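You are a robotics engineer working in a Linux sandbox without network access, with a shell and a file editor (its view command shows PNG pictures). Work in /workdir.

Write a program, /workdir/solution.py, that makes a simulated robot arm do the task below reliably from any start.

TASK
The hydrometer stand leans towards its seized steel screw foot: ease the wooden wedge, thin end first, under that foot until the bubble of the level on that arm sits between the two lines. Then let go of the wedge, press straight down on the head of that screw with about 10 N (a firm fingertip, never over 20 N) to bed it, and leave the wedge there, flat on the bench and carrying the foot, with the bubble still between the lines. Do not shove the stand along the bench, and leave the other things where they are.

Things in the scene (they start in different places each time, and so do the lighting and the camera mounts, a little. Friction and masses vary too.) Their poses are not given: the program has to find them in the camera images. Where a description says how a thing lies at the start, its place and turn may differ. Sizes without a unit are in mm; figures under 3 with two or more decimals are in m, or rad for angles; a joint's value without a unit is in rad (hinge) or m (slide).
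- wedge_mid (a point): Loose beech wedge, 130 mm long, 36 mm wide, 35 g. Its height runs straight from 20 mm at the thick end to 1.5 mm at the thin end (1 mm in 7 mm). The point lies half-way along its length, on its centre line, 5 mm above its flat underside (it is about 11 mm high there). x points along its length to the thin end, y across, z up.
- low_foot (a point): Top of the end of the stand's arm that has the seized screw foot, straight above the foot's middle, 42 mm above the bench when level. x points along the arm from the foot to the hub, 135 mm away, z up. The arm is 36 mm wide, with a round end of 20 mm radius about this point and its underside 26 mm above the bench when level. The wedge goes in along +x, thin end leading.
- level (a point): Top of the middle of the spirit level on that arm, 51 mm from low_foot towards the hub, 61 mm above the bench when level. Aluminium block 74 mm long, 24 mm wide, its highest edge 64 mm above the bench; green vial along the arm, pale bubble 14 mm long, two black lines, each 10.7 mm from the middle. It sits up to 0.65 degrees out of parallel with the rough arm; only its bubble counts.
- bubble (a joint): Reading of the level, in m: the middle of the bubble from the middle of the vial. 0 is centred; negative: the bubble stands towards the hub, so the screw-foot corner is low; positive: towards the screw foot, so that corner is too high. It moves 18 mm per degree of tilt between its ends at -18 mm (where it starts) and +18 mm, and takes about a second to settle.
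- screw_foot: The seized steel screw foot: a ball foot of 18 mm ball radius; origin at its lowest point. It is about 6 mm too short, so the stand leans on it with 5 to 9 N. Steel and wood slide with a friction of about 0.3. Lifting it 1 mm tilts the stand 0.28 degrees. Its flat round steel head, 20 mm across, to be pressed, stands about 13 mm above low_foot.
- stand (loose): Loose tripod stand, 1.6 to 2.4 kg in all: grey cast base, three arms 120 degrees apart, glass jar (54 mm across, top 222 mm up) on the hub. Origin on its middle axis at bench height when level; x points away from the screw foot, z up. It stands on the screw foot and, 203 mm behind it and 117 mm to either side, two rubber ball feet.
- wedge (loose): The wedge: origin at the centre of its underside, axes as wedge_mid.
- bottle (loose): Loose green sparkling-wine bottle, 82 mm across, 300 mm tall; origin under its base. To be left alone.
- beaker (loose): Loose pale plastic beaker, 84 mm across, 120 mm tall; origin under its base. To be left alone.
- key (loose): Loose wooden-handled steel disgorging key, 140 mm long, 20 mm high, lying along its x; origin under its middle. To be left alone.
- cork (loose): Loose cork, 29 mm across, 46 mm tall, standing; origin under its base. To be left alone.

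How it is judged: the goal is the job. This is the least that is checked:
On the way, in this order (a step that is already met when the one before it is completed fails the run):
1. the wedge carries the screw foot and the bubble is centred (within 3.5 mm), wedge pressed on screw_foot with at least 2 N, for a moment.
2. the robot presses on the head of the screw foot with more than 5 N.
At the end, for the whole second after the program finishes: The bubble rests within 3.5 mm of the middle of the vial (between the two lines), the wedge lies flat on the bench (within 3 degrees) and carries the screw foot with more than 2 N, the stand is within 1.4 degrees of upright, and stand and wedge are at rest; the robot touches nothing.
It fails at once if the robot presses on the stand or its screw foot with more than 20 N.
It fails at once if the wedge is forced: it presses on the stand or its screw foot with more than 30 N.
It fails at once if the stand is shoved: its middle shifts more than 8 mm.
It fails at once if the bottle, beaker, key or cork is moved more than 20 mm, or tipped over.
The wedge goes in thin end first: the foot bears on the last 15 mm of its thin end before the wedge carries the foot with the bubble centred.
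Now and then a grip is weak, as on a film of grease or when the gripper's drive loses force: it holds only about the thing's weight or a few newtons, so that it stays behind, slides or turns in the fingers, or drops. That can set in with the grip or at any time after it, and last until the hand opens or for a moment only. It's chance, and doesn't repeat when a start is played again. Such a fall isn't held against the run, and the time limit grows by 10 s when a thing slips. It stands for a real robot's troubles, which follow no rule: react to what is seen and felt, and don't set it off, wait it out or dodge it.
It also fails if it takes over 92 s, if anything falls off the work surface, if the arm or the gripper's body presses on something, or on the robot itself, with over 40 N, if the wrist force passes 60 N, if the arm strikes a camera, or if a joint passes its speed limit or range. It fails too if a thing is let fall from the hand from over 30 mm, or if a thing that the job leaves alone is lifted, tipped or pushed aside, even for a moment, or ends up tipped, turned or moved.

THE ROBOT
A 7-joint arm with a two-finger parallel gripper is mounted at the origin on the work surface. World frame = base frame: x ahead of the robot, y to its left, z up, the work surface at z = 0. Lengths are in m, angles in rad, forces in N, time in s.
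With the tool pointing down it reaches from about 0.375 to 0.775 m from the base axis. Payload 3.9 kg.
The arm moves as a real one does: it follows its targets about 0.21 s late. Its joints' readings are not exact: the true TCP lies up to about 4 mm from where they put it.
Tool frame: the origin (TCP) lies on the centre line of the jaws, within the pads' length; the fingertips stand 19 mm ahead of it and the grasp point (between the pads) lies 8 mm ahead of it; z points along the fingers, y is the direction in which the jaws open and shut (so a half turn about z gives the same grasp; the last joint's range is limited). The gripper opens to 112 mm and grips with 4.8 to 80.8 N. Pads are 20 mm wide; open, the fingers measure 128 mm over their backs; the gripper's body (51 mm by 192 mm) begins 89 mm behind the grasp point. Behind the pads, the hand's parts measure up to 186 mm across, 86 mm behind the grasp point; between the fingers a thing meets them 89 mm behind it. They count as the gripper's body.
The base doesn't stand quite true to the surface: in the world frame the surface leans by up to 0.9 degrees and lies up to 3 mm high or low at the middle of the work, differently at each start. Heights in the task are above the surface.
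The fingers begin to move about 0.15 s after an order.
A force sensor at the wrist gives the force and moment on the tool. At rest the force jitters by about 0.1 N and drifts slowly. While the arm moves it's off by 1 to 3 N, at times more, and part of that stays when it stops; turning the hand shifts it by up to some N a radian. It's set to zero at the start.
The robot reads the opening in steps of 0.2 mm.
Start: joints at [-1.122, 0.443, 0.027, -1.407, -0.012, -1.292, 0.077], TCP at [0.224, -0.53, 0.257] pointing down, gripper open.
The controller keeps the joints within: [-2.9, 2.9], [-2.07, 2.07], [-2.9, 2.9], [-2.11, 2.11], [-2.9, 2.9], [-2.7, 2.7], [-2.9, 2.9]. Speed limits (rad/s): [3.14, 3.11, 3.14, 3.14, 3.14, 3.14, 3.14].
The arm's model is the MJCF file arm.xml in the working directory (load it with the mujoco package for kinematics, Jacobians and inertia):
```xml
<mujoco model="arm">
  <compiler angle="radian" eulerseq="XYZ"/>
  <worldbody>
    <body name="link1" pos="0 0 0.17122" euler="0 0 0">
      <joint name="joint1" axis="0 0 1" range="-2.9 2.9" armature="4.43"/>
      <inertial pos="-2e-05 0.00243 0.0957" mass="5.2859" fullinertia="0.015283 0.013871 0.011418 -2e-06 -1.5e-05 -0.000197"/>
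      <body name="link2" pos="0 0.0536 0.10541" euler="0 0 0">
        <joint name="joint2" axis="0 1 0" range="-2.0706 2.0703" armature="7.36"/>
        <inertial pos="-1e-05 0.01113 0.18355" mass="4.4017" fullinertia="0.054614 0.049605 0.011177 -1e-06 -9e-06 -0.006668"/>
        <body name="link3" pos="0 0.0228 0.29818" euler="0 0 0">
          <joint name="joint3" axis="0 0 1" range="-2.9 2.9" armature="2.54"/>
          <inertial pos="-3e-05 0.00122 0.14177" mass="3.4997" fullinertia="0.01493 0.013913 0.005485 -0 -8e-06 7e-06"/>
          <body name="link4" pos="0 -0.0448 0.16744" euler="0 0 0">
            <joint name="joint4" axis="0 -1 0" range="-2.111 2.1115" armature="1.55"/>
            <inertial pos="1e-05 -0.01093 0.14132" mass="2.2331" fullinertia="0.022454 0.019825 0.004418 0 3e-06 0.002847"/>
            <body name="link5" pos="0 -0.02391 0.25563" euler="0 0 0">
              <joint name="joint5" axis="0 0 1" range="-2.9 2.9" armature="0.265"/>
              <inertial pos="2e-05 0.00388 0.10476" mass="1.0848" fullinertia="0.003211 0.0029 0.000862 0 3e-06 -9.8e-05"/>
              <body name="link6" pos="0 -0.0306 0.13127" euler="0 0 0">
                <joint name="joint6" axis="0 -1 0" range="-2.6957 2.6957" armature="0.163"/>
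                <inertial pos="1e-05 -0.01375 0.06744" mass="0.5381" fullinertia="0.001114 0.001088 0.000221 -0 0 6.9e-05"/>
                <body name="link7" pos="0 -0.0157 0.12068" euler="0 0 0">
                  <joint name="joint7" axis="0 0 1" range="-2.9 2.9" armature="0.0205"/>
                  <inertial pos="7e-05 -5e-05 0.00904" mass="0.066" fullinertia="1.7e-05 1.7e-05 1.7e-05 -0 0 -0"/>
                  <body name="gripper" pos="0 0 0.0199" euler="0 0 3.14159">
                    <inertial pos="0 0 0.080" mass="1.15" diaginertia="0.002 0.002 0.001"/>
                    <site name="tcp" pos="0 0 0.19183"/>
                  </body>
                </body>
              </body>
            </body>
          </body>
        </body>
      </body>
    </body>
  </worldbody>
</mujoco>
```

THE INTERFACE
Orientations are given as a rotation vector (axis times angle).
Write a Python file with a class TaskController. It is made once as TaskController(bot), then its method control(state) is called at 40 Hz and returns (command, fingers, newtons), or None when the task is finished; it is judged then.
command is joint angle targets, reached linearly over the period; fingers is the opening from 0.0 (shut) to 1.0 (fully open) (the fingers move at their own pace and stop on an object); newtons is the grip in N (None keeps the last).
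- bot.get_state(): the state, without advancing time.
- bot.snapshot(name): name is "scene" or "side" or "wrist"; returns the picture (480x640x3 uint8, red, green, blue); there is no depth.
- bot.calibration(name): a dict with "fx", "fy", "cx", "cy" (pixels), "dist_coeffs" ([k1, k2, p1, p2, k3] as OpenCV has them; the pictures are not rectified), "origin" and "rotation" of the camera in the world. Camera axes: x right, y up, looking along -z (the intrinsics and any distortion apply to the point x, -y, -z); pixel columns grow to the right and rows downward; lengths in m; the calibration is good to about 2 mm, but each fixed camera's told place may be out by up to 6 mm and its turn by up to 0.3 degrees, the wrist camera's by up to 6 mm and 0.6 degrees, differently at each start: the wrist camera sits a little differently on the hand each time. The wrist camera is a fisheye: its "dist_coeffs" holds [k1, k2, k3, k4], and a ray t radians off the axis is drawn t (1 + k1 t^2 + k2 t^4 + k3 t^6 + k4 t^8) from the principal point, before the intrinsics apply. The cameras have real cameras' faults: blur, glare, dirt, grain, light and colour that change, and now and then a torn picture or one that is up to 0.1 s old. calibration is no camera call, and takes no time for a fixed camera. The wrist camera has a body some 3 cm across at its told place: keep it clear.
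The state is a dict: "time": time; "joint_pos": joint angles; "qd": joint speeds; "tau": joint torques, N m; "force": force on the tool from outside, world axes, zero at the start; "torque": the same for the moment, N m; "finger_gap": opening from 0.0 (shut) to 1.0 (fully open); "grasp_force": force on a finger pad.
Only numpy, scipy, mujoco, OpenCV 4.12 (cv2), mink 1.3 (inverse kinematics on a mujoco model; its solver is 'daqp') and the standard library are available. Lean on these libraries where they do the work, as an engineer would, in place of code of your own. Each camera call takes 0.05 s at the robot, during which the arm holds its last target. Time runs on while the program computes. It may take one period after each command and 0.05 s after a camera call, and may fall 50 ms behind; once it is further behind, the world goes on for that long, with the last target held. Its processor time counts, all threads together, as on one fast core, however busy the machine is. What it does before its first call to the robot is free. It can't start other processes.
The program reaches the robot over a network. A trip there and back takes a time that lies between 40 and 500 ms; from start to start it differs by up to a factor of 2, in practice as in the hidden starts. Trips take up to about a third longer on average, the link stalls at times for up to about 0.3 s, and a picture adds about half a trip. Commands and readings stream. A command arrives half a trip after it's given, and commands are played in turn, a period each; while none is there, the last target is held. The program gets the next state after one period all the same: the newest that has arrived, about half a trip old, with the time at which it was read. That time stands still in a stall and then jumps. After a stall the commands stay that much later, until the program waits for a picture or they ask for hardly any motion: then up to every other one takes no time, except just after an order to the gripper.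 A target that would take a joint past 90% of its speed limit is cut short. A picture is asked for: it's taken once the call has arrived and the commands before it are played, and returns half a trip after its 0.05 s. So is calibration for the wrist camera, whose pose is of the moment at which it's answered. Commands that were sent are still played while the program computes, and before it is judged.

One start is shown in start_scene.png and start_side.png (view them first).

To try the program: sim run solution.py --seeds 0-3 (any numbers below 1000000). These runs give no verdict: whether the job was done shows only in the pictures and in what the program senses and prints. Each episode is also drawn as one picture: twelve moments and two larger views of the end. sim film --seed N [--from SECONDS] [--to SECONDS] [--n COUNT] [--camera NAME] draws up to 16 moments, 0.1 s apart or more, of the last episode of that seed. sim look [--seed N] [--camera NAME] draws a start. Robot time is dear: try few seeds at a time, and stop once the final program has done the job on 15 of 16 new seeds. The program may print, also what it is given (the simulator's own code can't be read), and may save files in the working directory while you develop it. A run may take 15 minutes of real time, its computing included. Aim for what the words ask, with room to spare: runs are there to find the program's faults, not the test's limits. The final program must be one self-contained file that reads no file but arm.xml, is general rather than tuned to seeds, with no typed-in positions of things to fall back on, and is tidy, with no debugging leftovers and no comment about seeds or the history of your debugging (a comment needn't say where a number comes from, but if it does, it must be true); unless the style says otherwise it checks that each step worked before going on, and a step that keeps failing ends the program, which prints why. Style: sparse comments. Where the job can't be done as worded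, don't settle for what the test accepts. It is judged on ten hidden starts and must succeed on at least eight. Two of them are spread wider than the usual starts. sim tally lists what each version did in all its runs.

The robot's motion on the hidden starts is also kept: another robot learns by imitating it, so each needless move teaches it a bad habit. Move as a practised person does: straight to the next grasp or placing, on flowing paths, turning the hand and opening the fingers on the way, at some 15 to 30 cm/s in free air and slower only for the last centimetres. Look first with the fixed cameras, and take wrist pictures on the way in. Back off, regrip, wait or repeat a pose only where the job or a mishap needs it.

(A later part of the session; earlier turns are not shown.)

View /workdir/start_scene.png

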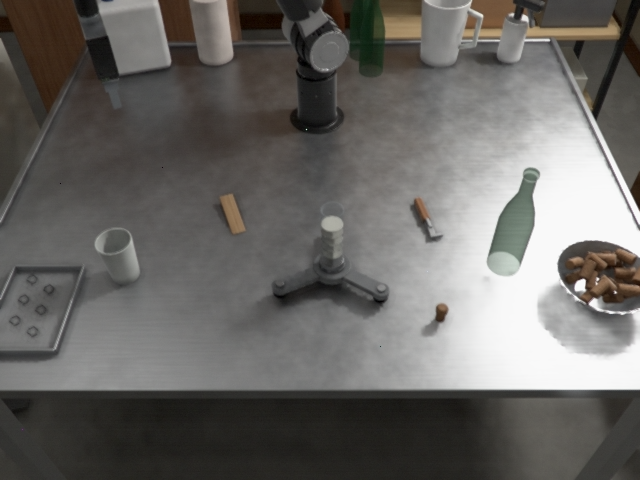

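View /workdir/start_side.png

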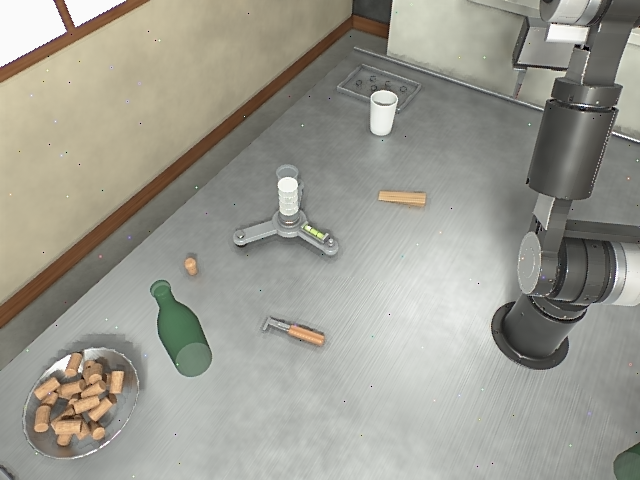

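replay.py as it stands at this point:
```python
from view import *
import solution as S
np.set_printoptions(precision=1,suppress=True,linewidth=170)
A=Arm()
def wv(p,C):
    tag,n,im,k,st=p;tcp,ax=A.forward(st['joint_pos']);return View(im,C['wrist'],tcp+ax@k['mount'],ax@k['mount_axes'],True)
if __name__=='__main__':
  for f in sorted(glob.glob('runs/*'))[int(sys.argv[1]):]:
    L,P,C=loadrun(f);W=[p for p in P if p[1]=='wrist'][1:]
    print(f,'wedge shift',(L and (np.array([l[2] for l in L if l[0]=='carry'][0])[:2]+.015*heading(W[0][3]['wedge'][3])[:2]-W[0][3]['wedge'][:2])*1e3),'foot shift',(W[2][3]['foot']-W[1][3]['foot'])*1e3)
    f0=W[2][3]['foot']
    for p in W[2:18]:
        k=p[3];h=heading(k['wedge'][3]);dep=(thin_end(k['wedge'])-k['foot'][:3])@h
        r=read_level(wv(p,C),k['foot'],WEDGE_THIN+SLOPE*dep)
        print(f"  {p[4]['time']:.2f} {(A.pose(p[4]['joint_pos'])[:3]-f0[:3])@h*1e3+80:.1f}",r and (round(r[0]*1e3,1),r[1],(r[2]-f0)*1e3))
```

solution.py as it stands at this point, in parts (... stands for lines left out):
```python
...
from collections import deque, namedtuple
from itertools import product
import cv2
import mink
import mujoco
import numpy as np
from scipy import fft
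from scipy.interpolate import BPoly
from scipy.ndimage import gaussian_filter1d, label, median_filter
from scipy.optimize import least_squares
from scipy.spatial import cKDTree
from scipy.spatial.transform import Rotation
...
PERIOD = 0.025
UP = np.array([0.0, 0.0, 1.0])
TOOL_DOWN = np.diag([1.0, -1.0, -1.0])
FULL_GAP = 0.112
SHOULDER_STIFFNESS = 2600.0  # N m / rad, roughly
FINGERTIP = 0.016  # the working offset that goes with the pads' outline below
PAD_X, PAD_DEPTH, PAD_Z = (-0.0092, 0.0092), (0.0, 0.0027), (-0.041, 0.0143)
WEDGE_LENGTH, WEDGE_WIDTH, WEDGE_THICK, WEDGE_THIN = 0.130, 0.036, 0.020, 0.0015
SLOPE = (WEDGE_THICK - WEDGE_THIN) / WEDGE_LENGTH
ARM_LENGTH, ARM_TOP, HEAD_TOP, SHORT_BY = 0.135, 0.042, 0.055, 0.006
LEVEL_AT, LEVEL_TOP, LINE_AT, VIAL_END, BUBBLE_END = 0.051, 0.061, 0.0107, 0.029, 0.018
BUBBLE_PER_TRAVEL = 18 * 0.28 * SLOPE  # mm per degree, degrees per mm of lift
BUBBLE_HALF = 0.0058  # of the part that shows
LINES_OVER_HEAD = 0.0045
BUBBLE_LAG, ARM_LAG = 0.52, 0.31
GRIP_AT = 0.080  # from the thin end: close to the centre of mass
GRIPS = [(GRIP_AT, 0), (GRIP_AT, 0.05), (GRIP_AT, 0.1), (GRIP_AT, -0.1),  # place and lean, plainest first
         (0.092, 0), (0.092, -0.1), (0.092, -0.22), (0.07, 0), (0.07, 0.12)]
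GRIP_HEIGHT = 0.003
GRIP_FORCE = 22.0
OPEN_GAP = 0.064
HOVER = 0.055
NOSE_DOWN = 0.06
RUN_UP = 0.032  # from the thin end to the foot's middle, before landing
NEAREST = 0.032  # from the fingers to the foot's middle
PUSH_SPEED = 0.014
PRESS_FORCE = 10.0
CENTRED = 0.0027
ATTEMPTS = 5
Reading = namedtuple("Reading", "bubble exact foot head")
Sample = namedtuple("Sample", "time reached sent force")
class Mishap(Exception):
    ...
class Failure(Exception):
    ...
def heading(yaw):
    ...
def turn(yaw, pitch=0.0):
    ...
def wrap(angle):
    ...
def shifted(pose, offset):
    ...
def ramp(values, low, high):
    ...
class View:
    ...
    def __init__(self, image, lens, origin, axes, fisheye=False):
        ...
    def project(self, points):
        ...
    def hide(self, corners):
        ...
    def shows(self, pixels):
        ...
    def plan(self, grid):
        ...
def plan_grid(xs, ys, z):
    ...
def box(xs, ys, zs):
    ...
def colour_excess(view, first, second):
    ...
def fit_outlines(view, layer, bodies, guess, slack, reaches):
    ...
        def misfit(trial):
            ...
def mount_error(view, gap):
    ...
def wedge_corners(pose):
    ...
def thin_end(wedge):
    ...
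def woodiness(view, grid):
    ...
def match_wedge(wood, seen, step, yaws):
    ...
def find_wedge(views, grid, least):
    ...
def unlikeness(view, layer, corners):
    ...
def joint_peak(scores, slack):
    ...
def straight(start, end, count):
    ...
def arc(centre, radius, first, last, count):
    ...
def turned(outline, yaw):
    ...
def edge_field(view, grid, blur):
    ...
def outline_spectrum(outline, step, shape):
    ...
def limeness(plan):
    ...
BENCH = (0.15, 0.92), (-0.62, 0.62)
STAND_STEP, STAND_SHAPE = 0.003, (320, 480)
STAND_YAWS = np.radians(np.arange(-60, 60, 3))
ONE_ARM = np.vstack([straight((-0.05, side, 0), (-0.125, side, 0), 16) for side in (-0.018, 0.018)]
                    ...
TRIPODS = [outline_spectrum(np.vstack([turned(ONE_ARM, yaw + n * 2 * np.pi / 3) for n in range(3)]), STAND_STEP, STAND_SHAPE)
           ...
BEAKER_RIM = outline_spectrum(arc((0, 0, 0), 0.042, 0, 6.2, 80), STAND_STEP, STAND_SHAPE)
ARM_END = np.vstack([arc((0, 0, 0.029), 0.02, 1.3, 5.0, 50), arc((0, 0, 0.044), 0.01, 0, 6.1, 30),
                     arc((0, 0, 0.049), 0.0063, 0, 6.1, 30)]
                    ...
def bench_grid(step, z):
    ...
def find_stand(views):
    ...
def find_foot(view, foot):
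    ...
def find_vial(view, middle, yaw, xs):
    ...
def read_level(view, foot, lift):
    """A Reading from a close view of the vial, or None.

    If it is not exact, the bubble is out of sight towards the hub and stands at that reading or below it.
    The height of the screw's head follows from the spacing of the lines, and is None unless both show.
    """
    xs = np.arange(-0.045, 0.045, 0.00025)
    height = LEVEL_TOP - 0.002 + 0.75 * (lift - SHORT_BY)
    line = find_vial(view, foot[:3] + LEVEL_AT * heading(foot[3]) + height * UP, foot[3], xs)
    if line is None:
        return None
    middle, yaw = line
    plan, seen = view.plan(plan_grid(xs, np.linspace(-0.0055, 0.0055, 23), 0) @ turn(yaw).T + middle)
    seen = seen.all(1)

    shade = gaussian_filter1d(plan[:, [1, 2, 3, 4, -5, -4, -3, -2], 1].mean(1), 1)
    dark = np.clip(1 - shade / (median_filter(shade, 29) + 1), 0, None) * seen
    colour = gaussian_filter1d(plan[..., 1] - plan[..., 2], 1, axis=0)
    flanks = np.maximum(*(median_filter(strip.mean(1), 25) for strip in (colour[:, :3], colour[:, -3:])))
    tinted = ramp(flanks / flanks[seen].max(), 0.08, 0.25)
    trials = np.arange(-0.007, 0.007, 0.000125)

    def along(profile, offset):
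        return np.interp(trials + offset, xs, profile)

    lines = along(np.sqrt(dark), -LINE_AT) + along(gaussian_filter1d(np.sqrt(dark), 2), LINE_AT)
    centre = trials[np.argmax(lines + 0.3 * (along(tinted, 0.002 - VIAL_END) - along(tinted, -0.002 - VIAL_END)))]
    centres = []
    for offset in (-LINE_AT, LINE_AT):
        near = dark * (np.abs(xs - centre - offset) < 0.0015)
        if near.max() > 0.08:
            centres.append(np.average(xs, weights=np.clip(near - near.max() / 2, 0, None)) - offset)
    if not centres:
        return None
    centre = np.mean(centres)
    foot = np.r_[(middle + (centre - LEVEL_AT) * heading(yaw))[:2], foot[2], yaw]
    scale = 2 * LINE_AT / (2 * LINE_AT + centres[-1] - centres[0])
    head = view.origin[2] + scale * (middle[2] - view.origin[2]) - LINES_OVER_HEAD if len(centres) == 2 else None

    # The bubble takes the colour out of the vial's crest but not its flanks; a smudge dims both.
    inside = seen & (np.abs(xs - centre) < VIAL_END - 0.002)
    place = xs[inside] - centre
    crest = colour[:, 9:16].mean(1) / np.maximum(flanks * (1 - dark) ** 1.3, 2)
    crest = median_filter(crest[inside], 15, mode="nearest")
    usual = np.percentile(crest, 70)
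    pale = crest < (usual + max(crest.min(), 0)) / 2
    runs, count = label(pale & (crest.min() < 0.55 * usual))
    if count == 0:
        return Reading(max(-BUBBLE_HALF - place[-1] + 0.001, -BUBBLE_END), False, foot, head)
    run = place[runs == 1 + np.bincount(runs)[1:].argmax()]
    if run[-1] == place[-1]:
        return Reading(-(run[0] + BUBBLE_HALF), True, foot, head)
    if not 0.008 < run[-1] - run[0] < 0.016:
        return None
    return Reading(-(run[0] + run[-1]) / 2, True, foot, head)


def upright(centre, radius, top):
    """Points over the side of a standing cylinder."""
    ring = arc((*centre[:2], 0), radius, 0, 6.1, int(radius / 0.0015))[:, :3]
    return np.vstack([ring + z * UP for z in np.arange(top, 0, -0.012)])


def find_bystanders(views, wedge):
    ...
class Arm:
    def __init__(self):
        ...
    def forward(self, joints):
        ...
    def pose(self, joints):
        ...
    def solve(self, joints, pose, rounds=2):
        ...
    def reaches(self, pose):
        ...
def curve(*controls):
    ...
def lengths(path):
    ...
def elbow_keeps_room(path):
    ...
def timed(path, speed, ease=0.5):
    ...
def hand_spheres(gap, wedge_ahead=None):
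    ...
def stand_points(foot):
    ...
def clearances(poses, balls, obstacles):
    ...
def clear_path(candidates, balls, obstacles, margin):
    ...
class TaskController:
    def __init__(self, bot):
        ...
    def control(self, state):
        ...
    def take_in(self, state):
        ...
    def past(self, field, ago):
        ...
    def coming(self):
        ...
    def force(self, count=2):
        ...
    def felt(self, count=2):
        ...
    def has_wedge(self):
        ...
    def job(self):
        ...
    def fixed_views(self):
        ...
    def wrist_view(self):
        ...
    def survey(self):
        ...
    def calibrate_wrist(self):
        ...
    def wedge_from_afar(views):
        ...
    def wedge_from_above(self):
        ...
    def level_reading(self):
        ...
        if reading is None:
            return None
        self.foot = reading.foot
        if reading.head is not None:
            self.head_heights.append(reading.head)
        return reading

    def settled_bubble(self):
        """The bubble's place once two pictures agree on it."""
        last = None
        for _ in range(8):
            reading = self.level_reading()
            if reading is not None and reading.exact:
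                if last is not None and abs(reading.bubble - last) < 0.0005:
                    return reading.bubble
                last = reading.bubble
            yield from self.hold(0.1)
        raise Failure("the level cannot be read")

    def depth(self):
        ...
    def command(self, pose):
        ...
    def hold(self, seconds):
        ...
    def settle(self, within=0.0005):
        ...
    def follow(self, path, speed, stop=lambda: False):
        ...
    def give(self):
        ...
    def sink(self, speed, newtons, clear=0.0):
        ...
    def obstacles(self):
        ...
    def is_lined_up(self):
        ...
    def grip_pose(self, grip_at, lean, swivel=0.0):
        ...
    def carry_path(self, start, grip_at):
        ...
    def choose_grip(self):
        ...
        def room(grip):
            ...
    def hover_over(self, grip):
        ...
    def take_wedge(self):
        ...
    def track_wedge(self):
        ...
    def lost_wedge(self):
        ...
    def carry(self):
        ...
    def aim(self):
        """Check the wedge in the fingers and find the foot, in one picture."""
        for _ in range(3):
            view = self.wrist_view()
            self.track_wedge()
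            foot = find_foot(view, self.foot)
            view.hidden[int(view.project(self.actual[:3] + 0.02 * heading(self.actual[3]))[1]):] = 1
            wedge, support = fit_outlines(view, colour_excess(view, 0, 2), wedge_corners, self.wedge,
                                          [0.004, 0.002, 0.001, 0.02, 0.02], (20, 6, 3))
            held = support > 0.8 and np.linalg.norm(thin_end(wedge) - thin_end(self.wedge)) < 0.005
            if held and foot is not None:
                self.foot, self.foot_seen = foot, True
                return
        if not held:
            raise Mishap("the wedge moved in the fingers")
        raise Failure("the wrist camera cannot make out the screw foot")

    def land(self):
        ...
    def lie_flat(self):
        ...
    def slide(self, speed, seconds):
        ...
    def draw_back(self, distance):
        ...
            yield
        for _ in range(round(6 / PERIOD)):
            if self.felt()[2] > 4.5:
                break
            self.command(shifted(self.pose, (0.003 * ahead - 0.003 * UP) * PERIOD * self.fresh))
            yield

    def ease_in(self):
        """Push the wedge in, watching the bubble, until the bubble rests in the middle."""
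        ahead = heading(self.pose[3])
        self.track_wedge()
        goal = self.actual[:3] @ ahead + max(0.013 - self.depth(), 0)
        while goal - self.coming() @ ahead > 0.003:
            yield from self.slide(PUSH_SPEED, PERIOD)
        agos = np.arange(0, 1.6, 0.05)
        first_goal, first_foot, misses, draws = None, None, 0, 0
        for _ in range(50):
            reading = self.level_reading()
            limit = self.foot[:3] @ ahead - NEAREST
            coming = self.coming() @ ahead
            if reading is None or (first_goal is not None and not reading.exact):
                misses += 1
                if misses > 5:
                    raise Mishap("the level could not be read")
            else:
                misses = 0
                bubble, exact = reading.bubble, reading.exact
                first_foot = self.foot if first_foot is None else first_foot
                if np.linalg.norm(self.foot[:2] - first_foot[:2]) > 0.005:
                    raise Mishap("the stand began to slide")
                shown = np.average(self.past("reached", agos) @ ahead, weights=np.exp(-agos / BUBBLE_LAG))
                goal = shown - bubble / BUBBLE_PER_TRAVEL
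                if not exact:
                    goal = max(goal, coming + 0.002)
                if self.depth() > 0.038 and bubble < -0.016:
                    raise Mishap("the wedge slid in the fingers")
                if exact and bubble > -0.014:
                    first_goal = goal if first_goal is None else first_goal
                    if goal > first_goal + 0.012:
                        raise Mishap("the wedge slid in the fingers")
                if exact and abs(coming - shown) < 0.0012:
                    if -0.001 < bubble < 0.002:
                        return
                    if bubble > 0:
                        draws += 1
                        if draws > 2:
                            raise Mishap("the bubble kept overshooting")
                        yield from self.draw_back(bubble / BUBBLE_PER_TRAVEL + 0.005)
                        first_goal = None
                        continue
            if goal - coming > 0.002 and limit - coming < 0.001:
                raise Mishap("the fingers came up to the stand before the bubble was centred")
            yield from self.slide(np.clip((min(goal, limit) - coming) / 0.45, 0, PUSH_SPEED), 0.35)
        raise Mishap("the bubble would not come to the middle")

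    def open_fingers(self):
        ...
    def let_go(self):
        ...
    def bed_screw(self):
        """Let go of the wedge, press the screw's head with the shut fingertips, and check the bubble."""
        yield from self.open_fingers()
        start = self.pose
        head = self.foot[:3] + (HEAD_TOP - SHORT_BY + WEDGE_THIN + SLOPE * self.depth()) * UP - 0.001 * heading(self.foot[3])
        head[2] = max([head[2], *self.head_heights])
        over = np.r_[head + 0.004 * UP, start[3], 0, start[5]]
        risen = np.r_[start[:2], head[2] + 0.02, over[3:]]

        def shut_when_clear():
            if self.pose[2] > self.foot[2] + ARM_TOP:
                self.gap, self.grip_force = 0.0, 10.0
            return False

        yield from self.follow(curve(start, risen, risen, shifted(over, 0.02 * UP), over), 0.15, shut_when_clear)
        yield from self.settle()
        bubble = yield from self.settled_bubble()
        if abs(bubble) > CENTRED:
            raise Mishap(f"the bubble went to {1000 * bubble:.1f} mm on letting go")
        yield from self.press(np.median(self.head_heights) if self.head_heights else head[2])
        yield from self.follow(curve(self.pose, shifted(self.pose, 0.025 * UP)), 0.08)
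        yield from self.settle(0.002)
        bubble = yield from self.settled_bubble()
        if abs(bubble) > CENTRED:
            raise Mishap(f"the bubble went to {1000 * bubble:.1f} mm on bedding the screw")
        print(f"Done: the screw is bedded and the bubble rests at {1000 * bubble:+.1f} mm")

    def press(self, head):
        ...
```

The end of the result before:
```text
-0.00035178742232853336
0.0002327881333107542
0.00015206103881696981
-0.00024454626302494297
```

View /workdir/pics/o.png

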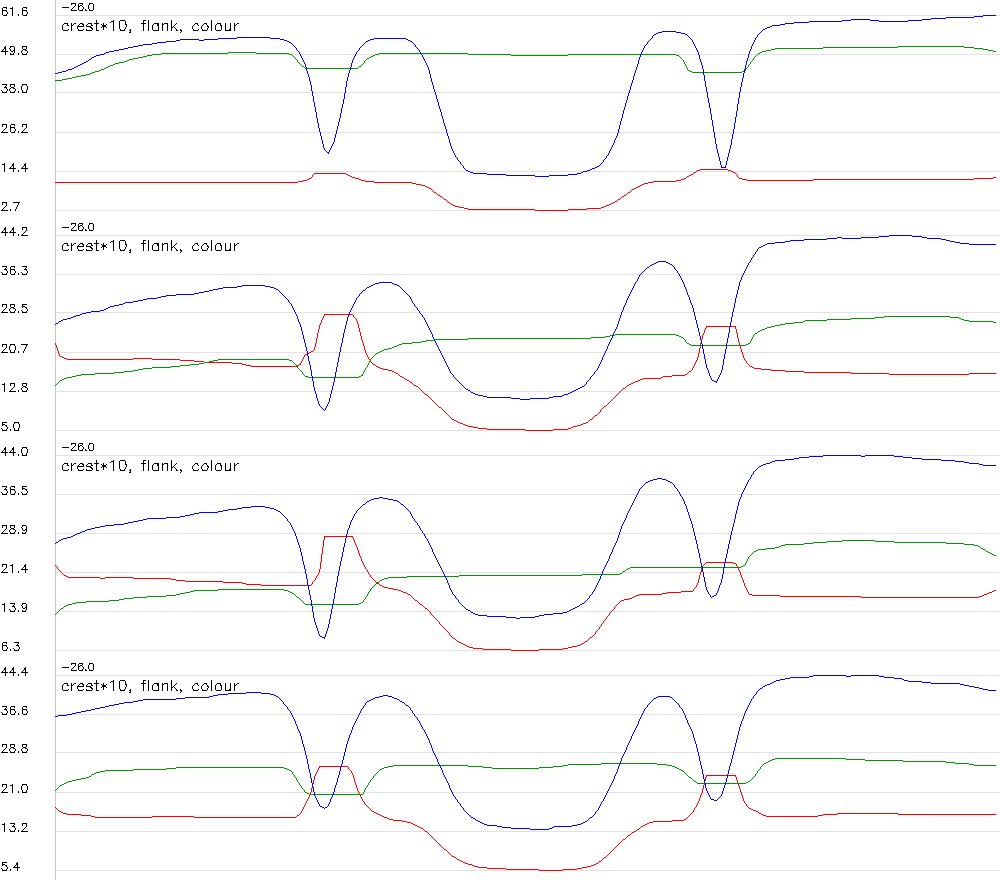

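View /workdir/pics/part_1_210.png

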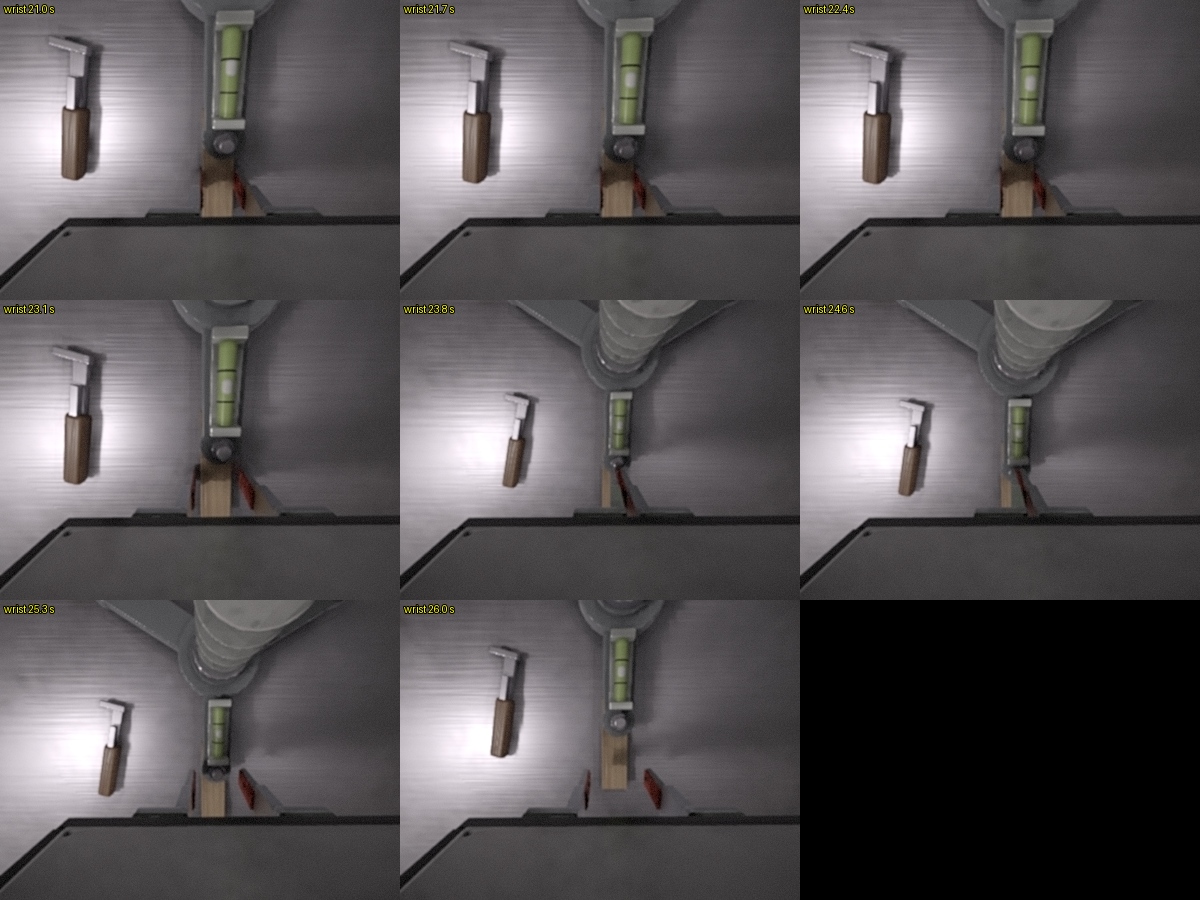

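```bash
cd /workdir; cp solution.py v_b.py; python - <<'E'
s=open('solution.py').read()
a=s.index("    usual = np.percentile(crest, 70)");b=s.index("def upright(")
s=s[:a]+'''    palest = gaussian_filter1d(crest, 6, mode="nearest").argmin()
    usual = np.percentile(crest[np.abs(place - place[palest]) < 0.014], 68)
    if crest[palest] >= 0.58 * usual:
        return Reading(max(-BUBBLE_HALF - place[-1] + 0.001, -BUBBLE_END), False, foot, head)
    runs, _ = label(crest <= (usual + crest[palest]) / 2)
    run = place[runs == runs[palest]]
    if run[-1] == place[-1]:
        bubble = -(run[0] + BUBBLE_HALF)
    elif 0.008 < run[-1] - run[0] < 0.016:
        bubble = -(run[0] + run[-1]) / 2
    else:
        return None
    return Reading(bubble, True, foot, head) if abs(bubble) < BUBBLE_END + 0.0015 else None


'''+s[b:]
s=s.replace("held = support > 0.8","held = support > 0.65")
open('solution.py','w').write(s)
E
cat > t12.py <<'E'
from replay import *
import v_b
exec(open('t6.py').read().split('E={')[0].split('\n',1)[1])
def shadow(im,at):
    y,x=np.mgrid[:480,:640];c=at+rng.normal(0,35,2);a=1-.8*np.exp(-((x-c[0])**2+(y-c[1])**2)/(2*rng.uniform(25,60)**2))[...,None]
    return (im*a*rng.uniform(.6,1)-rng.uniform(0,6)+rng.normal(0,1.5,im.shape)).clip(0,255).astype('u1')
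E={};diff=[]
for f in sorted(glob.glob('runs/*'))[4:]:
    L,P,C=loadrun(f)
    for p in [p for p in P if p[1]=='wrist' and p[2].shape[0]>1 and p[0] in('ease_in','settled_bubble','bed_screw')][:22]:
        k=p[3];lift=WEDGE_THIN+SLOPE*(thin_end(k['wedge'])-k['foot'][:3])@heading(k['wedge'][3])
        v=wv(p,C);r0=v_b.read_level(v,k['foot'],lift);r1=read_level(v,k['foot'],lift)
        if r0 is None or r1 is None: diff.append(0 if r0 is r1 else 99);continue
        diff.append(abs(r1[0]-r0[0])*1e3);at=v.project(k['foot'][:3]+.051*heading(k['foot'][3])+.06*UP)
        for m in(1,2,3,4):
            q=list(p);q[2]=shadow(p[2],at) if m==4 else spoil(p[2],at,m);w=wv(q,C)
            for n,fn in(('old',v_b.read_level),('new',read_level)):
                r=fn(w,k['foot'],lift);E.setdefault((m,n),[]).append(np.nan if r is None else abs(r[0]-r0[0])*1e3)
print(len(diff),np.sort(diff)[-6:])
for k,e in E.items(): e=np.array(e);print(k,'none',np.isnan(e).sum(),'>2mm',(e>2).sum(),np.sort(np.nan_to_num(e))[-5:])
E
python t12.py
```

```text
229 [ 0.8  0.8 99.  99.  99.  99. ]
(1, 'old') none 1 >2mm 6 [ 2.6  5.   7.  18.  18.5]
(1, 'new') none 1 >2mm 1 [1.  1.1 1.3 1.4 2.2]
(2, 'old') none 2 >2mm 0 [0.9 0.9 1.  1.3 1.8]
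(2, 'new') none 3 >2mm 1 [1.  1.1 1.3 1.3 2. ]
(3, 'old') none 0 >2mm 0 [0.6 0.7 0.8 0.8 0.8]
(3, 'new') none 0 >2mm 2 [0.6 1.  1.  6.3 8.8]
(4, 'old') none 4 >2mm 5 [ 2.   2.   2.3  6.9 23.5]
(4, 'new') none 5 >2mm 3 [1.3 1.5 2.  2.3 4.6]
```

```bash
cd /workdir; sed -e "s/if r0 is None or r1 is None: /if (r0 is None)!=(r1 is None): print('DIFF',f[-9:],p[0],round(p[4]['time'],1),r0 and r0[:2],r1 and r1[:2])\n        &/" -e "s/^                r=fn(w,k\['foot'\],lift);/                r=fn(w,k['foot'],lift)\n                if n=='new' and r and abs(r[0]-r0[0])>.003: print('BAD',m,f[-9:],round(p[4]['time'],1),r0[:2],r[:2])\n                /" t12.py > t13.py; python t13.py | grep -E 'DIFF|BAD'
```

```text
DIFF 825285.pk ease_in 16.2 (np.float64(-0.005980742718441408), True) None
BAD 4 805361.pk 13.0 (np.float64(-0.01712558535665319), False) (np.float64(-0.01251211616272727), True)
DIFF 805361.pk ease_in 15.9 (np.float64(-0.01681458039037594), True) None
DIFF 805361.pk ease_in 16.4 (np.float64(-0.017157423862728), True) None
DIFF 805361.pk ease_in 16.9 (np.float64(-0.015061926293494808), True) None
BAD 3 706599.pk 14.4 (np.float64(-0.0049557056734729175), True) (np.float64(-0.013733344200622697), False)
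BAD 3 705454.pk 14.8 (np.float64(-0.011732247913554875), True) (-0.018, False)
```

```bash
cd /workdir && grep -n "def read_level" -A75 solution.py; cat t13.py; python t12.py
```

```text
383:def read_level(view, foot, lift):
384-    """A Reading from a close view of the vial, or None.
385-
386-    If it is not exact, the bubble is out of sight towards the hub and stands at that reading or below it.
387-    The height of the screw's head follows from the spacing of the lines, and is None unless both show.
388-    """
389-    xs = np.arange(-0.045, 0.045, 0.00025)
390-    height = LEVEL_TOP - 0.002 + 0.75 * (lift - SHORT_BY)
391-    line = find_vial(view, foot[:3] + LEVEL_AT * heading(foot[3]) + height * UP, foot[3], xs)
392-    if line is None:
393-        return None
394-    middle, yaw = line
395-    plan, seen = view.plan(plan_grid(xs, np.linspace(-0.0055, 0.0055, 23), 0) @ turn(yaw).T + middle)
396-    seen = seen.all(1)
397-
398-    shade = gaussian_filter1d(plan[:, [1, 2, 3, 4, -5, -4, -3, -2], 1].mean(1), 1)
399-    dark = np.clip(1 - shade / (median_filter(shade, 29) + 1), 0, None) * seen
400-    colour = gaussian_filter1d(plan[..., 1] - plan[..., 2], 1, axis=0)
401-    flanks = np.maximum(*(median_filter(strip.mean(1), 25) for strip in (colour[:, :3], colour[:, -3:])))
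402-    tinted = ramp(flanks / flanks[seen].max(), 0.08, 0.25)
403-    trials = np.arange(-0.007, 0.007, 0.000125)
404-
405-    def along(profile, offset):
406-        return np.interp(trials + offset, xs, profile)
407-
408-    lines = along(np.sqrt(dark), -LINE_AT) + along(gaussian_filter1d(np.sqrt(dark), 2), LINE_AT)
409-    centre = trials[np.argmax(lines + 0.3 * (along(tinted, 0.002 - VIAL_END) - along(tinted, -0.002 - VIAL_END)))]
410-    centres = []
411-    for offset in (-LINE_AT, LINE_AT):
412-        near = dark * (np.abs(xs - centre - offset) < 0.0015)
413-        if near.max() > 0.08:
414-            centres.append(np.average(xs, weights=np.clip(near - near.max() / 2, 0, None)) - offset)
415-    if not centres:
416-        return None
417-    centre = np.mean(centres)
418-    foot = np.r_[(middle + (centre - LEVEL_AT) * heading(yaw))[:2], foot[2], yaw]
419-    scale = 2 * LINE_AT / (2 * LINE_AT + centres[-1] - centres[0])
420-    head = view.origin[2] + scale * (middle[2] - view.origin[2]) - LINES_OVER_HEAD if len(centres) == 2 else None
421-
422-    # The bubble takes the colour out of the vial's crest but not its flanks; a smudge dims both.
423-    inside = seen & (np.abs(xs - centre) < VIAL_END - 0.002)
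424-    place = xs[inside] - centre
425-    crest = colour[:, 9:16].mean(1) / np.maximum(flanks * (1 - dark) ** 1.3, 2)
426-    crest = median_filter(crest[inside], 15, mode="nearest")
427-    palest = gaussian_filter1d(crest, 6, mode="nearest").argmin()
428-    usual = np.percentile(crest[np.abs(place - place[palest]) < 0.014], 68)
429-    if crest[palest] >= 0.58 * usual:
430-        return Reading(max(-BUBBLE_HALF - place[-1] + 0.001, -BUBBLE_END), False, foot, head)
431-    runs, _ = label(crest <= (usual + crest[palest]) / 2)
432-    run = place[runs == runs[palest]]
433-    if run[-1] == place[-1]:
434-        bubble = -(run[0] + BUBBLE_HALF)
435-    elif 0.008 < run[-1] - run[0] < 0.016:
436-        bubble = -(run[0] + run[-1]) / 2
437-    else:
438-        return None
439-    return Reading(bubble, True, foot, head) if abs(bubble) < BUBBLE_END + 0.0015 else None
440-
441-
442-def upright(centre, radius, top):
443-    """Points over the side of a standing cylinder."""
444-    ring = arc((*centre[:2], 0), radius, 0, 6.1, int(radius / 0.0015))[:, :3]
445-    return np.vstack([ring + z * UP for z in np.arange(top, 0, -0.012)])
446-
447-
448-def find_bystanders(views, wedge):
449-    """Points on the things to be left alone: the wooden ones, the bottle and the beaker."""
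450-    points = [np.empty((0, 3))]
451-    for view in views:
452-        view.hide(box((-0.082, 0.078), (-0.036, 0.036), (0, WEDGE_THICK)) @ turn(wedge[3]).T + wedge[:3])
453-    for z in (0.015, 0.04):
454-        grid = bench_grid(0.005, z)
455-        points.append(grid[np.minimum(*(np.multiply(*woodiness(view, grid)) for view in views)) > 0.5])
456-
457-    green = 0
458-    for view, z in product(views, (0.02, 0.1, 0.2)):
from replay import *
import v_b
exec(open('t6.py').read().split('E={')[0].split('\n',1)[1])
def shadow(im,at):
    y,x=np.mgrid[:480,:640];c=at+rng.normal(0,35,2);a=1-.8*np.exp(-((x-c[0])**2+(y-c[1])**2)/(2*rng.uniform(25,60)**2))[...,None]
    return (im*a*rng.uniform(.6,1)-rng.uniform(0,6)+rng.normal(0,1.5,im.shape)).clip(0,255).astype('u1')
E={};diff=[]
for f in sorted(glob.glob('runs/*'))[4:]:
    L,P,C=loadrun(f)
    for p in [p for p in P if p[1]=='wrist' and p[2].shape[0]>1 and p[0] in('ease_in','settled_bubble','bed_screw')][:22]:
        k=p[3];lift=WEDGE_THIN+SLOPE*(thin_end(k['wedge'])-k['foot'][:3])@heading(k['wedge'][3])
        v=wv(p,C);r0=v_b.read_level(v,k['foot'],lift);r1=read_level(v,k['foot'],lift)
        if (r0 is None)!=(r1 is None): print('DIFF',f[-9:],p[0],round(p[4]['time'],1),r0 and r0[:2],r1 and r1[:2])
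        if r0 is None or r1 is None: diff.append(0 if r0 is r1 else 99);continue
        diff.append(abs(r1[0]-r0[0])*1e3);at=v.project(k['foot'][:3]+.051*heading(k['foot'][3])+.06*UP)
        for m in(1,2,3,4):
            q=list(p);q[2]=shadow(p[2],at) if m==4 else spoil(p[2],at,m);w=wv(q,C)
            for n,fn in(('old',v_b.read_level),('new',read_level)):
                r=fn(w,k['foot'],lift)
                if n=='new' and r and abs(r[0]-r0[0])>.003: print('BAD',m,f[-9:],round(p[4]['time'],1),r0[:2],r[:2])
                E.setdefault((m,n),[]).append(np.nan if r is None else abs(r[0]-r0[0])*1e3)
print(len(diff),np.sort(diff)[-6:])
for k,e in E.items(): e=np.array(e);print(k,'none',np.isnan(e).sum(),'>2mm',(e>2).sum(),np.sort(np.nan_to_num(e))[-5:])
229 [ 0.8  0.8 99.  99.  99.  99. ]
(1, 'old') none 1 >2mm 6 [ 2.6  5.   7.  18.  18.5]
(1, 'new') none 1 >2mm 1 [1.  1.1 1.3 1.4 2.2]
(2, 'old') none 2 >2mm 0 [0.9 0.9 1.  1.3 1.8]
(2, 'new') none 3 >2mm 1 [1.  1.1 1.3 1.3 2. ]
(3, 'old') none 0 >2mm 0 [0.6 0.7 0.8 0.8 0.8]
(3, 'new') none 0 >2mm 2 [0.6 1.  1.  6.3 8.8]
(4, 'old') none 4 >2mm 5 [ 2.   2.   2.3  6.9 23.5]
(4, 'new') none 5 >2mm 3 [1.3 1.5 2.  2.3 4.6]
```

```bash
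cd /workdir && cp solution.py v_c.py && python t13.py | head -20
for alt in "np.percentile(crest[np.abs(place - place[palest]) < 0.014], 80)" "np.percentile(crest[np.abs(place - place[palest]) < 0.018], 75)"; do
python - "$alt" <<'E'
import sys
s=open('v_c.py').read().replace("np.percentile(crest[np.abs(place - place[palest]) < 0.014], 68)",sys.argv[1]);open('solution.py','w').write(s)
E
echo "== $alt"; python t13.py; done; cp v_c.py solution.py
```

```text
DIFF 825285.pk ease_in 16.2 (np.float64(-0.005980742718441408), True) None
BAD 4 805361.pk 13.0 (np.float64(-0.01712558535665319), False) (np.float64(-0.01251211616272727), True)
DIFF 805361.pk ease_in 15.9 (np.float64(-0.01681458039037594), True) None
DIFF 805361.pk ease_in 16.4 (np.float64(-0.017157423862728), True) None
DIFF 805361.pk ease_in 16.9 (np.float64(-0.015061926293494808), True) None
BAD 3 706599.pk 14.4 (np.float64(-0.0049557056734729175), True) (np.float64(-0.013733344200622697), False)
BAD 3 705454.pk 14.8 (np.float64(-0.011732247913554875), True) (-0.018, False)
229 [ 0.8  0.8 99.  99.  99.  99. ]
(1, 'old') none 1 >2mm 6 [ 2.6  5.   7.  18.  18.5]
(1, 'new') none 1 >2mm 1 [1.  1.1 1.3 1.4 2.2]
(2, 'old') none 2 >2mm 0 [0.9 0.9 1.  1.3 1.8]
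(2, 'new') none 3 >2mm 1 [1.  1.1 1.3 1.3 2. ]
(3, 'old') none 0 >2mm 0 [0.6 0.7 0.8 0.8 0.8]
(3, 'new') none 0 >2mm 2 [0.6 1.  1.  6.3 8.8]
(4, 'old') none 4 >2mm 5 [ 2.   2.   2.3  6.9 23.5]
(4, 'new') none 5 >2mm 3 [1.3 1.5 2.  2.3 4.6]
== np.percentile(crest[np.abs(place - place[palest]) < 0.014], 80)
BAD 4 805361.pk 12.5 (np.float64(-0.013263184183957267), False) (np.float64(-0.016321204981419882), True)
BAD 1 805361.pk 13.0 (np.float64(-0.01712558535665319), False) (np.float64(0.006798721659419443), True)
DIFF 805361.pk ease_in 15.9 (np.float64(-0.01681458039037594), True) None
DIFF 805361.pk ease_in 16.4 (np.float64(-0.017157423862728), True) None
DIFF 805361.pk ease_in 16.9 (np.float64(-0.015061926293494808), True) None
BAD 4 400145.pk 19.5 (np.float64(0.00020901911548217803), True) (-0.018, False)
229 [ 0.8  0.8  0.8 99.  99.  99. ]
(1, 'old') none 2 >2mm 2 [ 1.8  2.   2.   6.  24. ]
(1, 'new') none 2 >2mm 1 [ 1.1  1.5  1.8  2.  23.9]
(2, 'old') none 1 >2mm 0 [0.8 0.8 0.8 1.3 1.6]
(2, 'new') none 4 >2mm 0 [0.8 1.  1.  1.2 1.5]
(3, 'old') none 0 >2mm 0 [0.6 0.7 0.8 0.8 0.8]
(3, 'new') none 0 >2mm 0 [0.5 0.5 0.6 1.  1. ]
(4, 'old') none 6 >2mm 5 [ 2.3  2.8  4.9 18.2 26.1]
(4, 'new') none 6 >2mm 3 [ 1.2  1.5  2.5  3.1 18.2]
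== np.percentile(crest[np.abs(place - place[palest]) < 0.018], 75)
BAD 1 805361.pk 13.0 (np.float64(-0.01712558535665319), False) (np.float64(0.006798721659419443), True)
DIFF 805361.pk ease_in 15.9 (np.float64(-0.01681458039037594), True) None
DIFF 805361.pk ease_in 16.4 (np.float64(-0.017157423862728), True) None
DIFF 805361.pk ease_in 16.9 (np.float64(-0.015061926293494808), True) None
BAD 4 241495.pk 21.5 (np.float64(-0.014846010129550346), False) (np.float64(0.008929077267730103), True)
BAD 4 400145.pk 19.5 (np.float64(0.00020901911548217803), True) (-0.018, False)
229 [ 0.5  0.8  0.8 99.  99.  99. ]
(1, 'old') none 2 >2mm 2 [ 1.8  2.   2.   6.  24. ]
(1, 'new') none 2 >2mm 1 [ 1.1  1.5  1.8  2.  23.9]
(2, 'old') none 1 >2mm 0 [0.8 0.8 0.8 1.3 1.6]
(2, 'new') none 2 >2mm 0 [0.8 0.8 1.  1.5 1.5]
(3, 'old') none 0 >2mm 0 [0.6 0.7 0.8 0.8 0.8]
(3, 'new') none 0 >2mm 0 [0.5 0.5 0.6 1.  1. ]
(4, 'old') none 6 >2mm 5 [ 2.3  2.8  4.9 18.2 26.1]
(4, 'new') none 5 >2mm 5 [ 2.3  2.5  2.8 18.2 23.8]
```

```bash
cd /workdir && cat > t14.py <<'E'
from replay import *
import re
s=open('solution.py').read().replace("    runs, _ = label(crest <=","    KEEP.append((place,crest,usual,palest))\n    runs, _ = label(crest <=")
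g={'KEEP':[]};exec(s,g)
for f in sorted(glob.glob('runs/*'))[4:]:
    if not f.endswith(('805361.pk','825285.pk')): continue
    L,P,C=loadrun(f)
    for p in [p for p in P if p[1]=='wrist' and p[2].shape[0]>1 and p[0] in('ease_in',)][:22]:
        k=p[3];lift=WEDGE_THIN+SLOPE*(thin_end(k['wedge'])-k['foot'][:3])@heading(k['wedge'][3])
        r=g['read_level'](wv(p,C),k['foot'],lift)
        if r is None and g['KEEP']:
            pl,c,u,pa=g['KEEP'][-1];print(f[-9:],p[4]['time'],u,pl[pa],pl[[0,-1]]);print(np.round(c[::4],2))
E
python t14.py; grep -n "def ease_in" -A95 solution.py
```

```text
825285.pk 16.175 1.1505374 0.006105742718441407 [-0.  0.]
[1.4 1.2 1.2 1.1 1.1 1.1 1.1 1.1 1.1 1.2 1.2 1.2 1.2 1.2 1.2 1.2 1.4 1.4 1.2 1.2 1.2 1.2 1.2 1.1 1.1 1.1 1.1 1.1 1.  0.6 0.3 0.2 0.2 0.2 0.2 0.2 0.3 0.7 0.8 1.1 1.1 1.2
 1.2 1.3 1.3]
805361.pk 15.925 1.2943903 -0.0269354196096241 [-0.  0.]
[0.  0.1 0.6 1.8 1.8 1.6 1.3 1.3 1.2 1.1 1.  1.  1.  1.  1.  0.8 0.8 0.8 1.2 1.2 1.1 1.  0.9 0.9 0.9 0.9 0.9 1.  1.  1.  1.1 1.1 1.2 1.2 1.2 1.3 1.3 1.4 0.7 0.6 0.3 0.2
 0.2 0.2 0.2 0.2 0.2 0.2 0.3 0.8 1.  1.1 1.1 1.3]
805361.pk 16.4083 1.193513 -0.026967576137272038 [-0.  0.]
[0.  0.  0.  0.  0.8 1.1 1.2 1.2 1.2 1.2 1.2 1.2 1.2 1.2 1.  0.5 0.4 0.4 1.2 1.2 1.1 1.  1.  1.  1.1 1.1 1.1 1.1 1.  1.  0.9 0.9 0.9 1.  1.1 1.1 1.1 1.2 0.7 0.6 0.3 0.2
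 0.2 0.2 0.2 0.2 0.2 0.2 0.3 0.8 1.1 1.1 1.2 1.2]
805361.pk 16.8833 1.0725931 -0.02681307370650523 [-0.  0.]
[0.  0.  0.  0.  0.4 1.1 1.1 0.9 0.9 0.9 1.  1.2 1.2 1.2 1.2 1.2 0.7 0.7 1.  1.  1.  1.  1.  1.1 1.1 1.1 1.1 1.1 1.1 1.1 1.1 1.  1.  0.9 0.9 0.6 0.5 0.5 0.5 0.5 0.2 0.2
 0.2 0.2 0.2 0.2 0.2 0.2 0.4 0.9 1.  1.1 1.1 1.2]
1000:    def ease_in(self):
1001-        """Push the wedge in, watching the bubble, until the bubble rests in the middle."""
1002-        ahead = heading(self.pose[3])
1003-        self.track_wedge()
1004-        goal = self.actual[:3] @ ahead + max(0.013 - self.depth(), 0)
1005-        while goal - self.coming() @ ahead > 0.003:
1006-            yield from self.slide(PUSH_SPEED, PERIOD)
1007-        agos = np.arange(0, 1.6, 0.05)
1008-        first_goal, first_foot, misses, draws = None, None, 0, 0
1009-        for _ in range(50):
1010-            reading = self.level_reading()
1011-            limit = self.foot[:3] @ ahead - NEAREST
1012-            coming = self.coming() @ ahead
1013-            if reading is None or (first_goal is not None and not reading.exact):
1014-                misses += 1
1015-                if misses > 5:
1016-                    raise Mishap("the level could not be read")
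1017-            else:
1018-                misses = 0
1019-                bubble, exact = reading.bubble, reading.exact
1020-                first_foot = self.foot if first_foot is None else first_foot
1021-                if np.linalg.norm(self.foot[:2] - first_foot[:2]) > 0.005:
1022-                    raise Mishap("the stand began to slide")
1023-                shown = np.average(self.past("reached", agos) @ ahead, weights=np.exp(-agos / BUBBLE_LAG))
1024-                goal = shown - bubble / BUBBLE_PER_TRAVEL
1025-                if not exact:
1026-                    goal = max(goal, coming + 0.002)
1027-                if self.depth() > 0.038 and bubble < -0.016:
1028-                    raise Mishap("the wedge slid in the fingers")
1029-                if exact and bubble > -0.014:
1030-                    first_goal = goal if first_goal is None else first_goal
1031-                    if goal > first_goal + 0.012:
1032-                        raise Mishap("the wedge slid in the fingers")
1033-                if exact and abs(coming - shown) < 0.0012:
1034-                    if -0.001 < bubble < 0.002:
1035-                        return
1036-                    if bubble > 0:
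1037-                        draws += 1
1038-                        if draws > 2:
1039-                            raise Mishap("the bubble kept overshooting")
1040-                        yield from self.draw_back(bubble / BUBBLE_PER_TRAVEL + 0.005)
1041-                        first_goal = None
1042-                        continue
1043-            if goal - coming > 0.002 and limit - coming < 0.001:
1044-                raise Mishap("the fingers came up to the stand before the bubble was centred")
1045-            yield from self.slide(np.clip((min(goal, limit) - coming) / 0.45, 0, PUSH_SPEED), 0.35)
1046-        raise Mishap("the bubble would not come to the middle")
1047-
1048-    def open_fingers(self):
1049-        self.gap = WEDGE_WIDTH + 0.016
1050-        for _ in range(60):
1051-            yield
1052-            if self.state["finger_gap"] * FULL_GAP > WEDGE_WIDTH + 0.006:
1053-                return
1054-        raise Failure("the fingers do not open")
1055-
1056-    def let_go(self):
1057-        """Put the wedge down if it is still held in the air, and open the hand."""
1058-        floor = self.foot[2] - 0.006
1059-        while self.gap == 0 and self.has_wedge() and abs(self.felt()[2]) < 3.5 and self.pose[2] > floor and self.wedge[2] > self.foot[2] + 0.002:
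1060-            self.track_wedge()
1061-            self.command(shifted(self.pose, self.sink(0.01, 20) * UP))
1062-            yield
1063-        self.wedge = np.r_[self.wedge[:2], self.foot[2], self.wedge[3], 0]
1064-        if self.is_lined_up() and self.depth() > 0.003:
1065-            # It may have stayed far behind the fingers: look from where its heel will show.
1066-            self.wedge = shifted(self.wedge, (0.003 - self.depth()) * heading(self.wedge[3]))
1067-        yield from self.open_fingers()
1068-
1069-    def bed_screw(self):
1070-        """Let go of the wedge, press the screw's head with the shut fingertips, and check the bubble."""
1071-        yield from self.open_fingers()
1072-        start = self.pose
1073-        head = self.foot[:3] + (HEAD_TOP - SHORT_BY + WEDGE_THIN + SLOPE * self.depth()) * UP - 0.001 * heading(self.foot[3])
1074-        head[2] = max([head[2], *self.head_heights])
1075-        over = np.r_[head + 0.004 * UP, start[3], 0, start[5]]
1076-        risen = np.r_[start[:2], head[2] + 0.02, over[3:]]
1077-
1078-        def shut_when_clear():
1079-            if self.pose[2] > self.foot[2] + ARM_TOP:
1080-                self.gap, self.grip_force = 0.0, 10.0
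1081-            return False
1082-
1083-        yield from self.follow(curve(start, risen, risen, shifted(over, 0.02 * UP), over), 0.15, shut_when_clear)
1084-        yield from self.settle()
1085-        bubble = yield from self.settled_bubble()
1086-        if abs(bubble) > CENTRED:
1087-            raise Mishap(f"the bubble went to {1000 * bubble:.1f} mm on letting go")
1088-        yield from self.press(np.median(self.head_heights) if self.head_heights else head[2])
1089-        yield from self.follow(curve(self.pose, shifted(self.pose, 0.025 * UP)), 0.08)
1090-        yield from self.settle(0.002)
1091-        bubble = yield from self.settled_bubble()
1092-        if abs(bubble) > CENTRED:
1093-            raise Mishap(f"the bubble went to {1000 * bubble:.1f} mm on bedding the screw")
1094-        print(f"Done: the screw is bedded and the bubble rests at {1000 * bubble:+.1f} mm")
1095-
```

```bash
cd /workdir && python - <<'E'
s=open('v_c.py').read()
s=s.replace('palest = gaussian_filter1d(crest, 6, mode="nearest").argmin()','palest = np.where(place > -BUBBLE_END - 0.002, gaussian_filter1d(crest, 6, mode="nearest"), np.inf).argmin()')
s=s.replace("0.008 < run[-1] - run[0]","0.007 < run[-1] - run[0]")
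open('solution.py','w').write(s)
E
python t13.py; cp solution.py v_d.py
sed -i 's/< 0.014\], 68)/< 0.014], 75)/' solution.py; python t13.py; awk 'length>150' solution.py | wc -l
```

```text
BAD 4 805361.pk 12.5 (np.float64(-0.013263184183957267), False) (np.float64(-0.016321204981419882), True)
BAD 1 805361.pk 13.0 (np.float64(-0.01712558535665319), False) (np.float64(0.007298721659419444), True)
BAD 3 706599.pk 14.4 (np.float64(-0.0049557056734729175), True) (np.float64(-0.013733344200622697), False)
BAD 3 705454.pk 14.8 (np.float64(-0.011732247913554875), True) (-0.018, False)
BAD 4 400145.pk 19.2 (np.float64(0.00017842944377525517), True) (-0.018, False)
229 [0.5 0.5 0.6 0.8 0.8 0.8]
(1, 'old') none 4 >2mm 3 [ 2.   2.   5.7 24.  24.4]
(1, 'new') none 3 >2mm 1 [ 1.1  1.3  1.6  2.  24.4]
(2, 'old') none 5 >2mm 1 [0.8 1.  1.2 1.9 2.1]
(2, 'new') none 5 >2mm 0 [0.8 0.9 1.  1.2 1.3]
(3, 'old') none 0 >2mm 0 [0.7 0.8 0.8 0.8 1.9]
(3, 'new') none 0 >2mm 2 [1.  1.  1.9 6.3 8.8]
(4, 'old') none 10 >2mm 4 [ 1.9  4.9 16.3 18.1 26.1]
(4, 'new') none 6 >2mm 2 [ 1.7  1.9  1.9  3.1 18.2]
BAD 4 805361.pk 12.5 (np.float64(-0.013263184183957267), False) (np.float64(-0.016321204981419882), True)
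BAD 1 805361.pk 13.0 (np.float64(-0.01712558535665319), False) (np.float64(0.006798721659419443), True)
BAD 1 805361.pk 28.4 (np.float64(-0.01777491514898455), False) (np.float64(0.007140228364915704), True)
BAD 4 400145.pk 19.2 (np.float64(0.00017842944377525517), True) (-0.018, False)
229 [0.5 0.5 0.6 0.8 0.8 0.8]
(1, 'old') none 4 >2mm 3 [ 2.   2.   5.7 24.  24.4]
(1, 'new') none 2 >2mm 2 [ 1.6  1.8  2.  23.9 24.9]
(2, 'old') none 5 >2mm 1 [0.8 1.  1.2 1.9 2.1]
(2, 'new') none 4 >2mm 0 [0.8 0.8 0.8 1.  1.2]
(3, 'old') none 0 >2mm 0 [0.7 0.8 0.8 0.8 1.9]
(3, 'new') none 0 >2mm 0 [0.5 0.6 1.  1.  1.9]
(4, 'old') none 10 >2mm 4 [ 1.9  4.9 16.3 18.1 26.1]
(4, 'new') none 6 >2mm 2 [ 1.6  1.7  1.9  3.1 18.2]
0
```

```bash
cd /workdir && sed -i 's/< 0.014\], 75)/< 0.014], 73)/' solution.py && cp solution.py v_e.py && python t13.py | tail -10 && sim run solution.py --seeds 300-307
```

```text
BAD 4 400145.pk 19.2 (np.float64(0.00017842944377525517), True) (-0.018, False)
229 [0.5 0.5 0.5 0.8 0.8 0.8]
(1, 'old') none 4 >2mm 3 [ 2.   2.   5.7 24.  24.4]
(1, 'new') none 2 >2mm 2 [ 1.6  1.8  2.  24.  25.2]
(2, 'old') none 5 >2mm 1 [0.8 1.  1.2 1.9 2.1]
(2, 'new') none 5 >2mm 0 [0.8 0.8 1.  1.2 1.3]
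(3, 'old') none 0 >2mm 0 [0.7 0.8 0.8 0.8 1.9]
(3, 'new') none 0 >2mm 0 [0.5 0.6 1.  1.  1.9]
(4, 'old') none 10 >2mm 4 [ 1.9  4.9 16.3 18.1 26.1]
(4, 'new') none 6 >2mm 2 [ 1.7  1.9  1.9  3.1 18.2]
seed 300: ran (24.11 s, 0.6 s of it while the program computed)
  peaks (forces smoothed over 0.04 s; joint_speed as a share of its limit): {'wrist_N': 13.44, 'joint_speed': 0.27}
  printed:
    Done: the screw is bedded and the bubble rests at -0.0 mm
seed 301: ran (24.42 s, 0.52 s of it while the program computed)
  peaks (forces smoothed over 0.04 s; joint_speed as a share of its limit): {'wrist_N': 11.04, 'joint_speed': 0.15}
  printed:
    Done: the screw is bedded and the bubble rests at +0.6 mm
seed 302: ran (25.63 s, 0.52 s of it while the program computed)
  peaks (forces smoothed over 0.04 s; joint_speed as a share of its limit): {'wrist_N': 12.72, 'joint_speed': 0.22}
  printed:
    Done: the screw is bedded and the bubble rests at -0.4 mm
seed 303: ran (26.72 s, 0.56 s of it while the program computed)
  peaks (forces smoothed over 0.04 s; joint_speed as a share of its limit): {'wrist_N': 12.56, 'joint_speed': 0.22}
  printed:
    Done: the screw is bedded and the bubble rests at +0.5 mm
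seed 304: ran (24.49 s, 0.55 s of it while the program computed)
  peaks (forces smoothed over 0.04 s; joint_speed as a share of its limit): {'wrist_N': 12.87, 'joint_speed': 0.27}
  printed:
    Done: the screw is bedded and the bubble rests at -0.0 mm
seed 305: ran (24.27 s, 0.47 s of it while the program computed)
  peaks (forces smoothed over 0.04 s; joint_speed as a share of its limit): {'wrist_N': 10.4, 'joint_speed': 0.27}
  printed:
    Done: the screw is bedded and the bubble rests at +0.4 mm
seed 306: ran (25.02 s, 0.47 s of it while the program computed)
  peaks (forces smoothed over 0.04 s; joint_speed as a share of its limit): {'wrist_N': 13.49, 'joint_speed': 0.31}
  printed:
    Done: the screw is bedded and the bubble rests at +0.2 mm
seed 307: ran (26.22 s, 0.58 s of it while the program computed)
  peaks (forces smoothed over 0.04 s; joint_speed as a share of its limit): {'wrist_N': 10.57, 'joint_speed': 0.28}
  printed:
    Done: the screw is bedded and the bubble rests at -0.3 mm
seed 300 drawn, picture: /workdir/pics/film_70_300.png
seed 301 drawn, picture: /workdir/pics/film_70_301.png
seed 302 drawn, picture: /workdir/pics/film_70_302.png
seed 303 drawn, picture: /workdir/pics/film_70_303.png
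seed 304 drawn, picture: /workdir/pics/film_70_304.png
seed 305 drawn, picture: /workdir/pics/film_70_305.png
seed 306 drawn, picture: /workdir/pics/film_70_306.png
seed 307 drawn, picture: /workdir/pics/film_70_307.png
8 run
```

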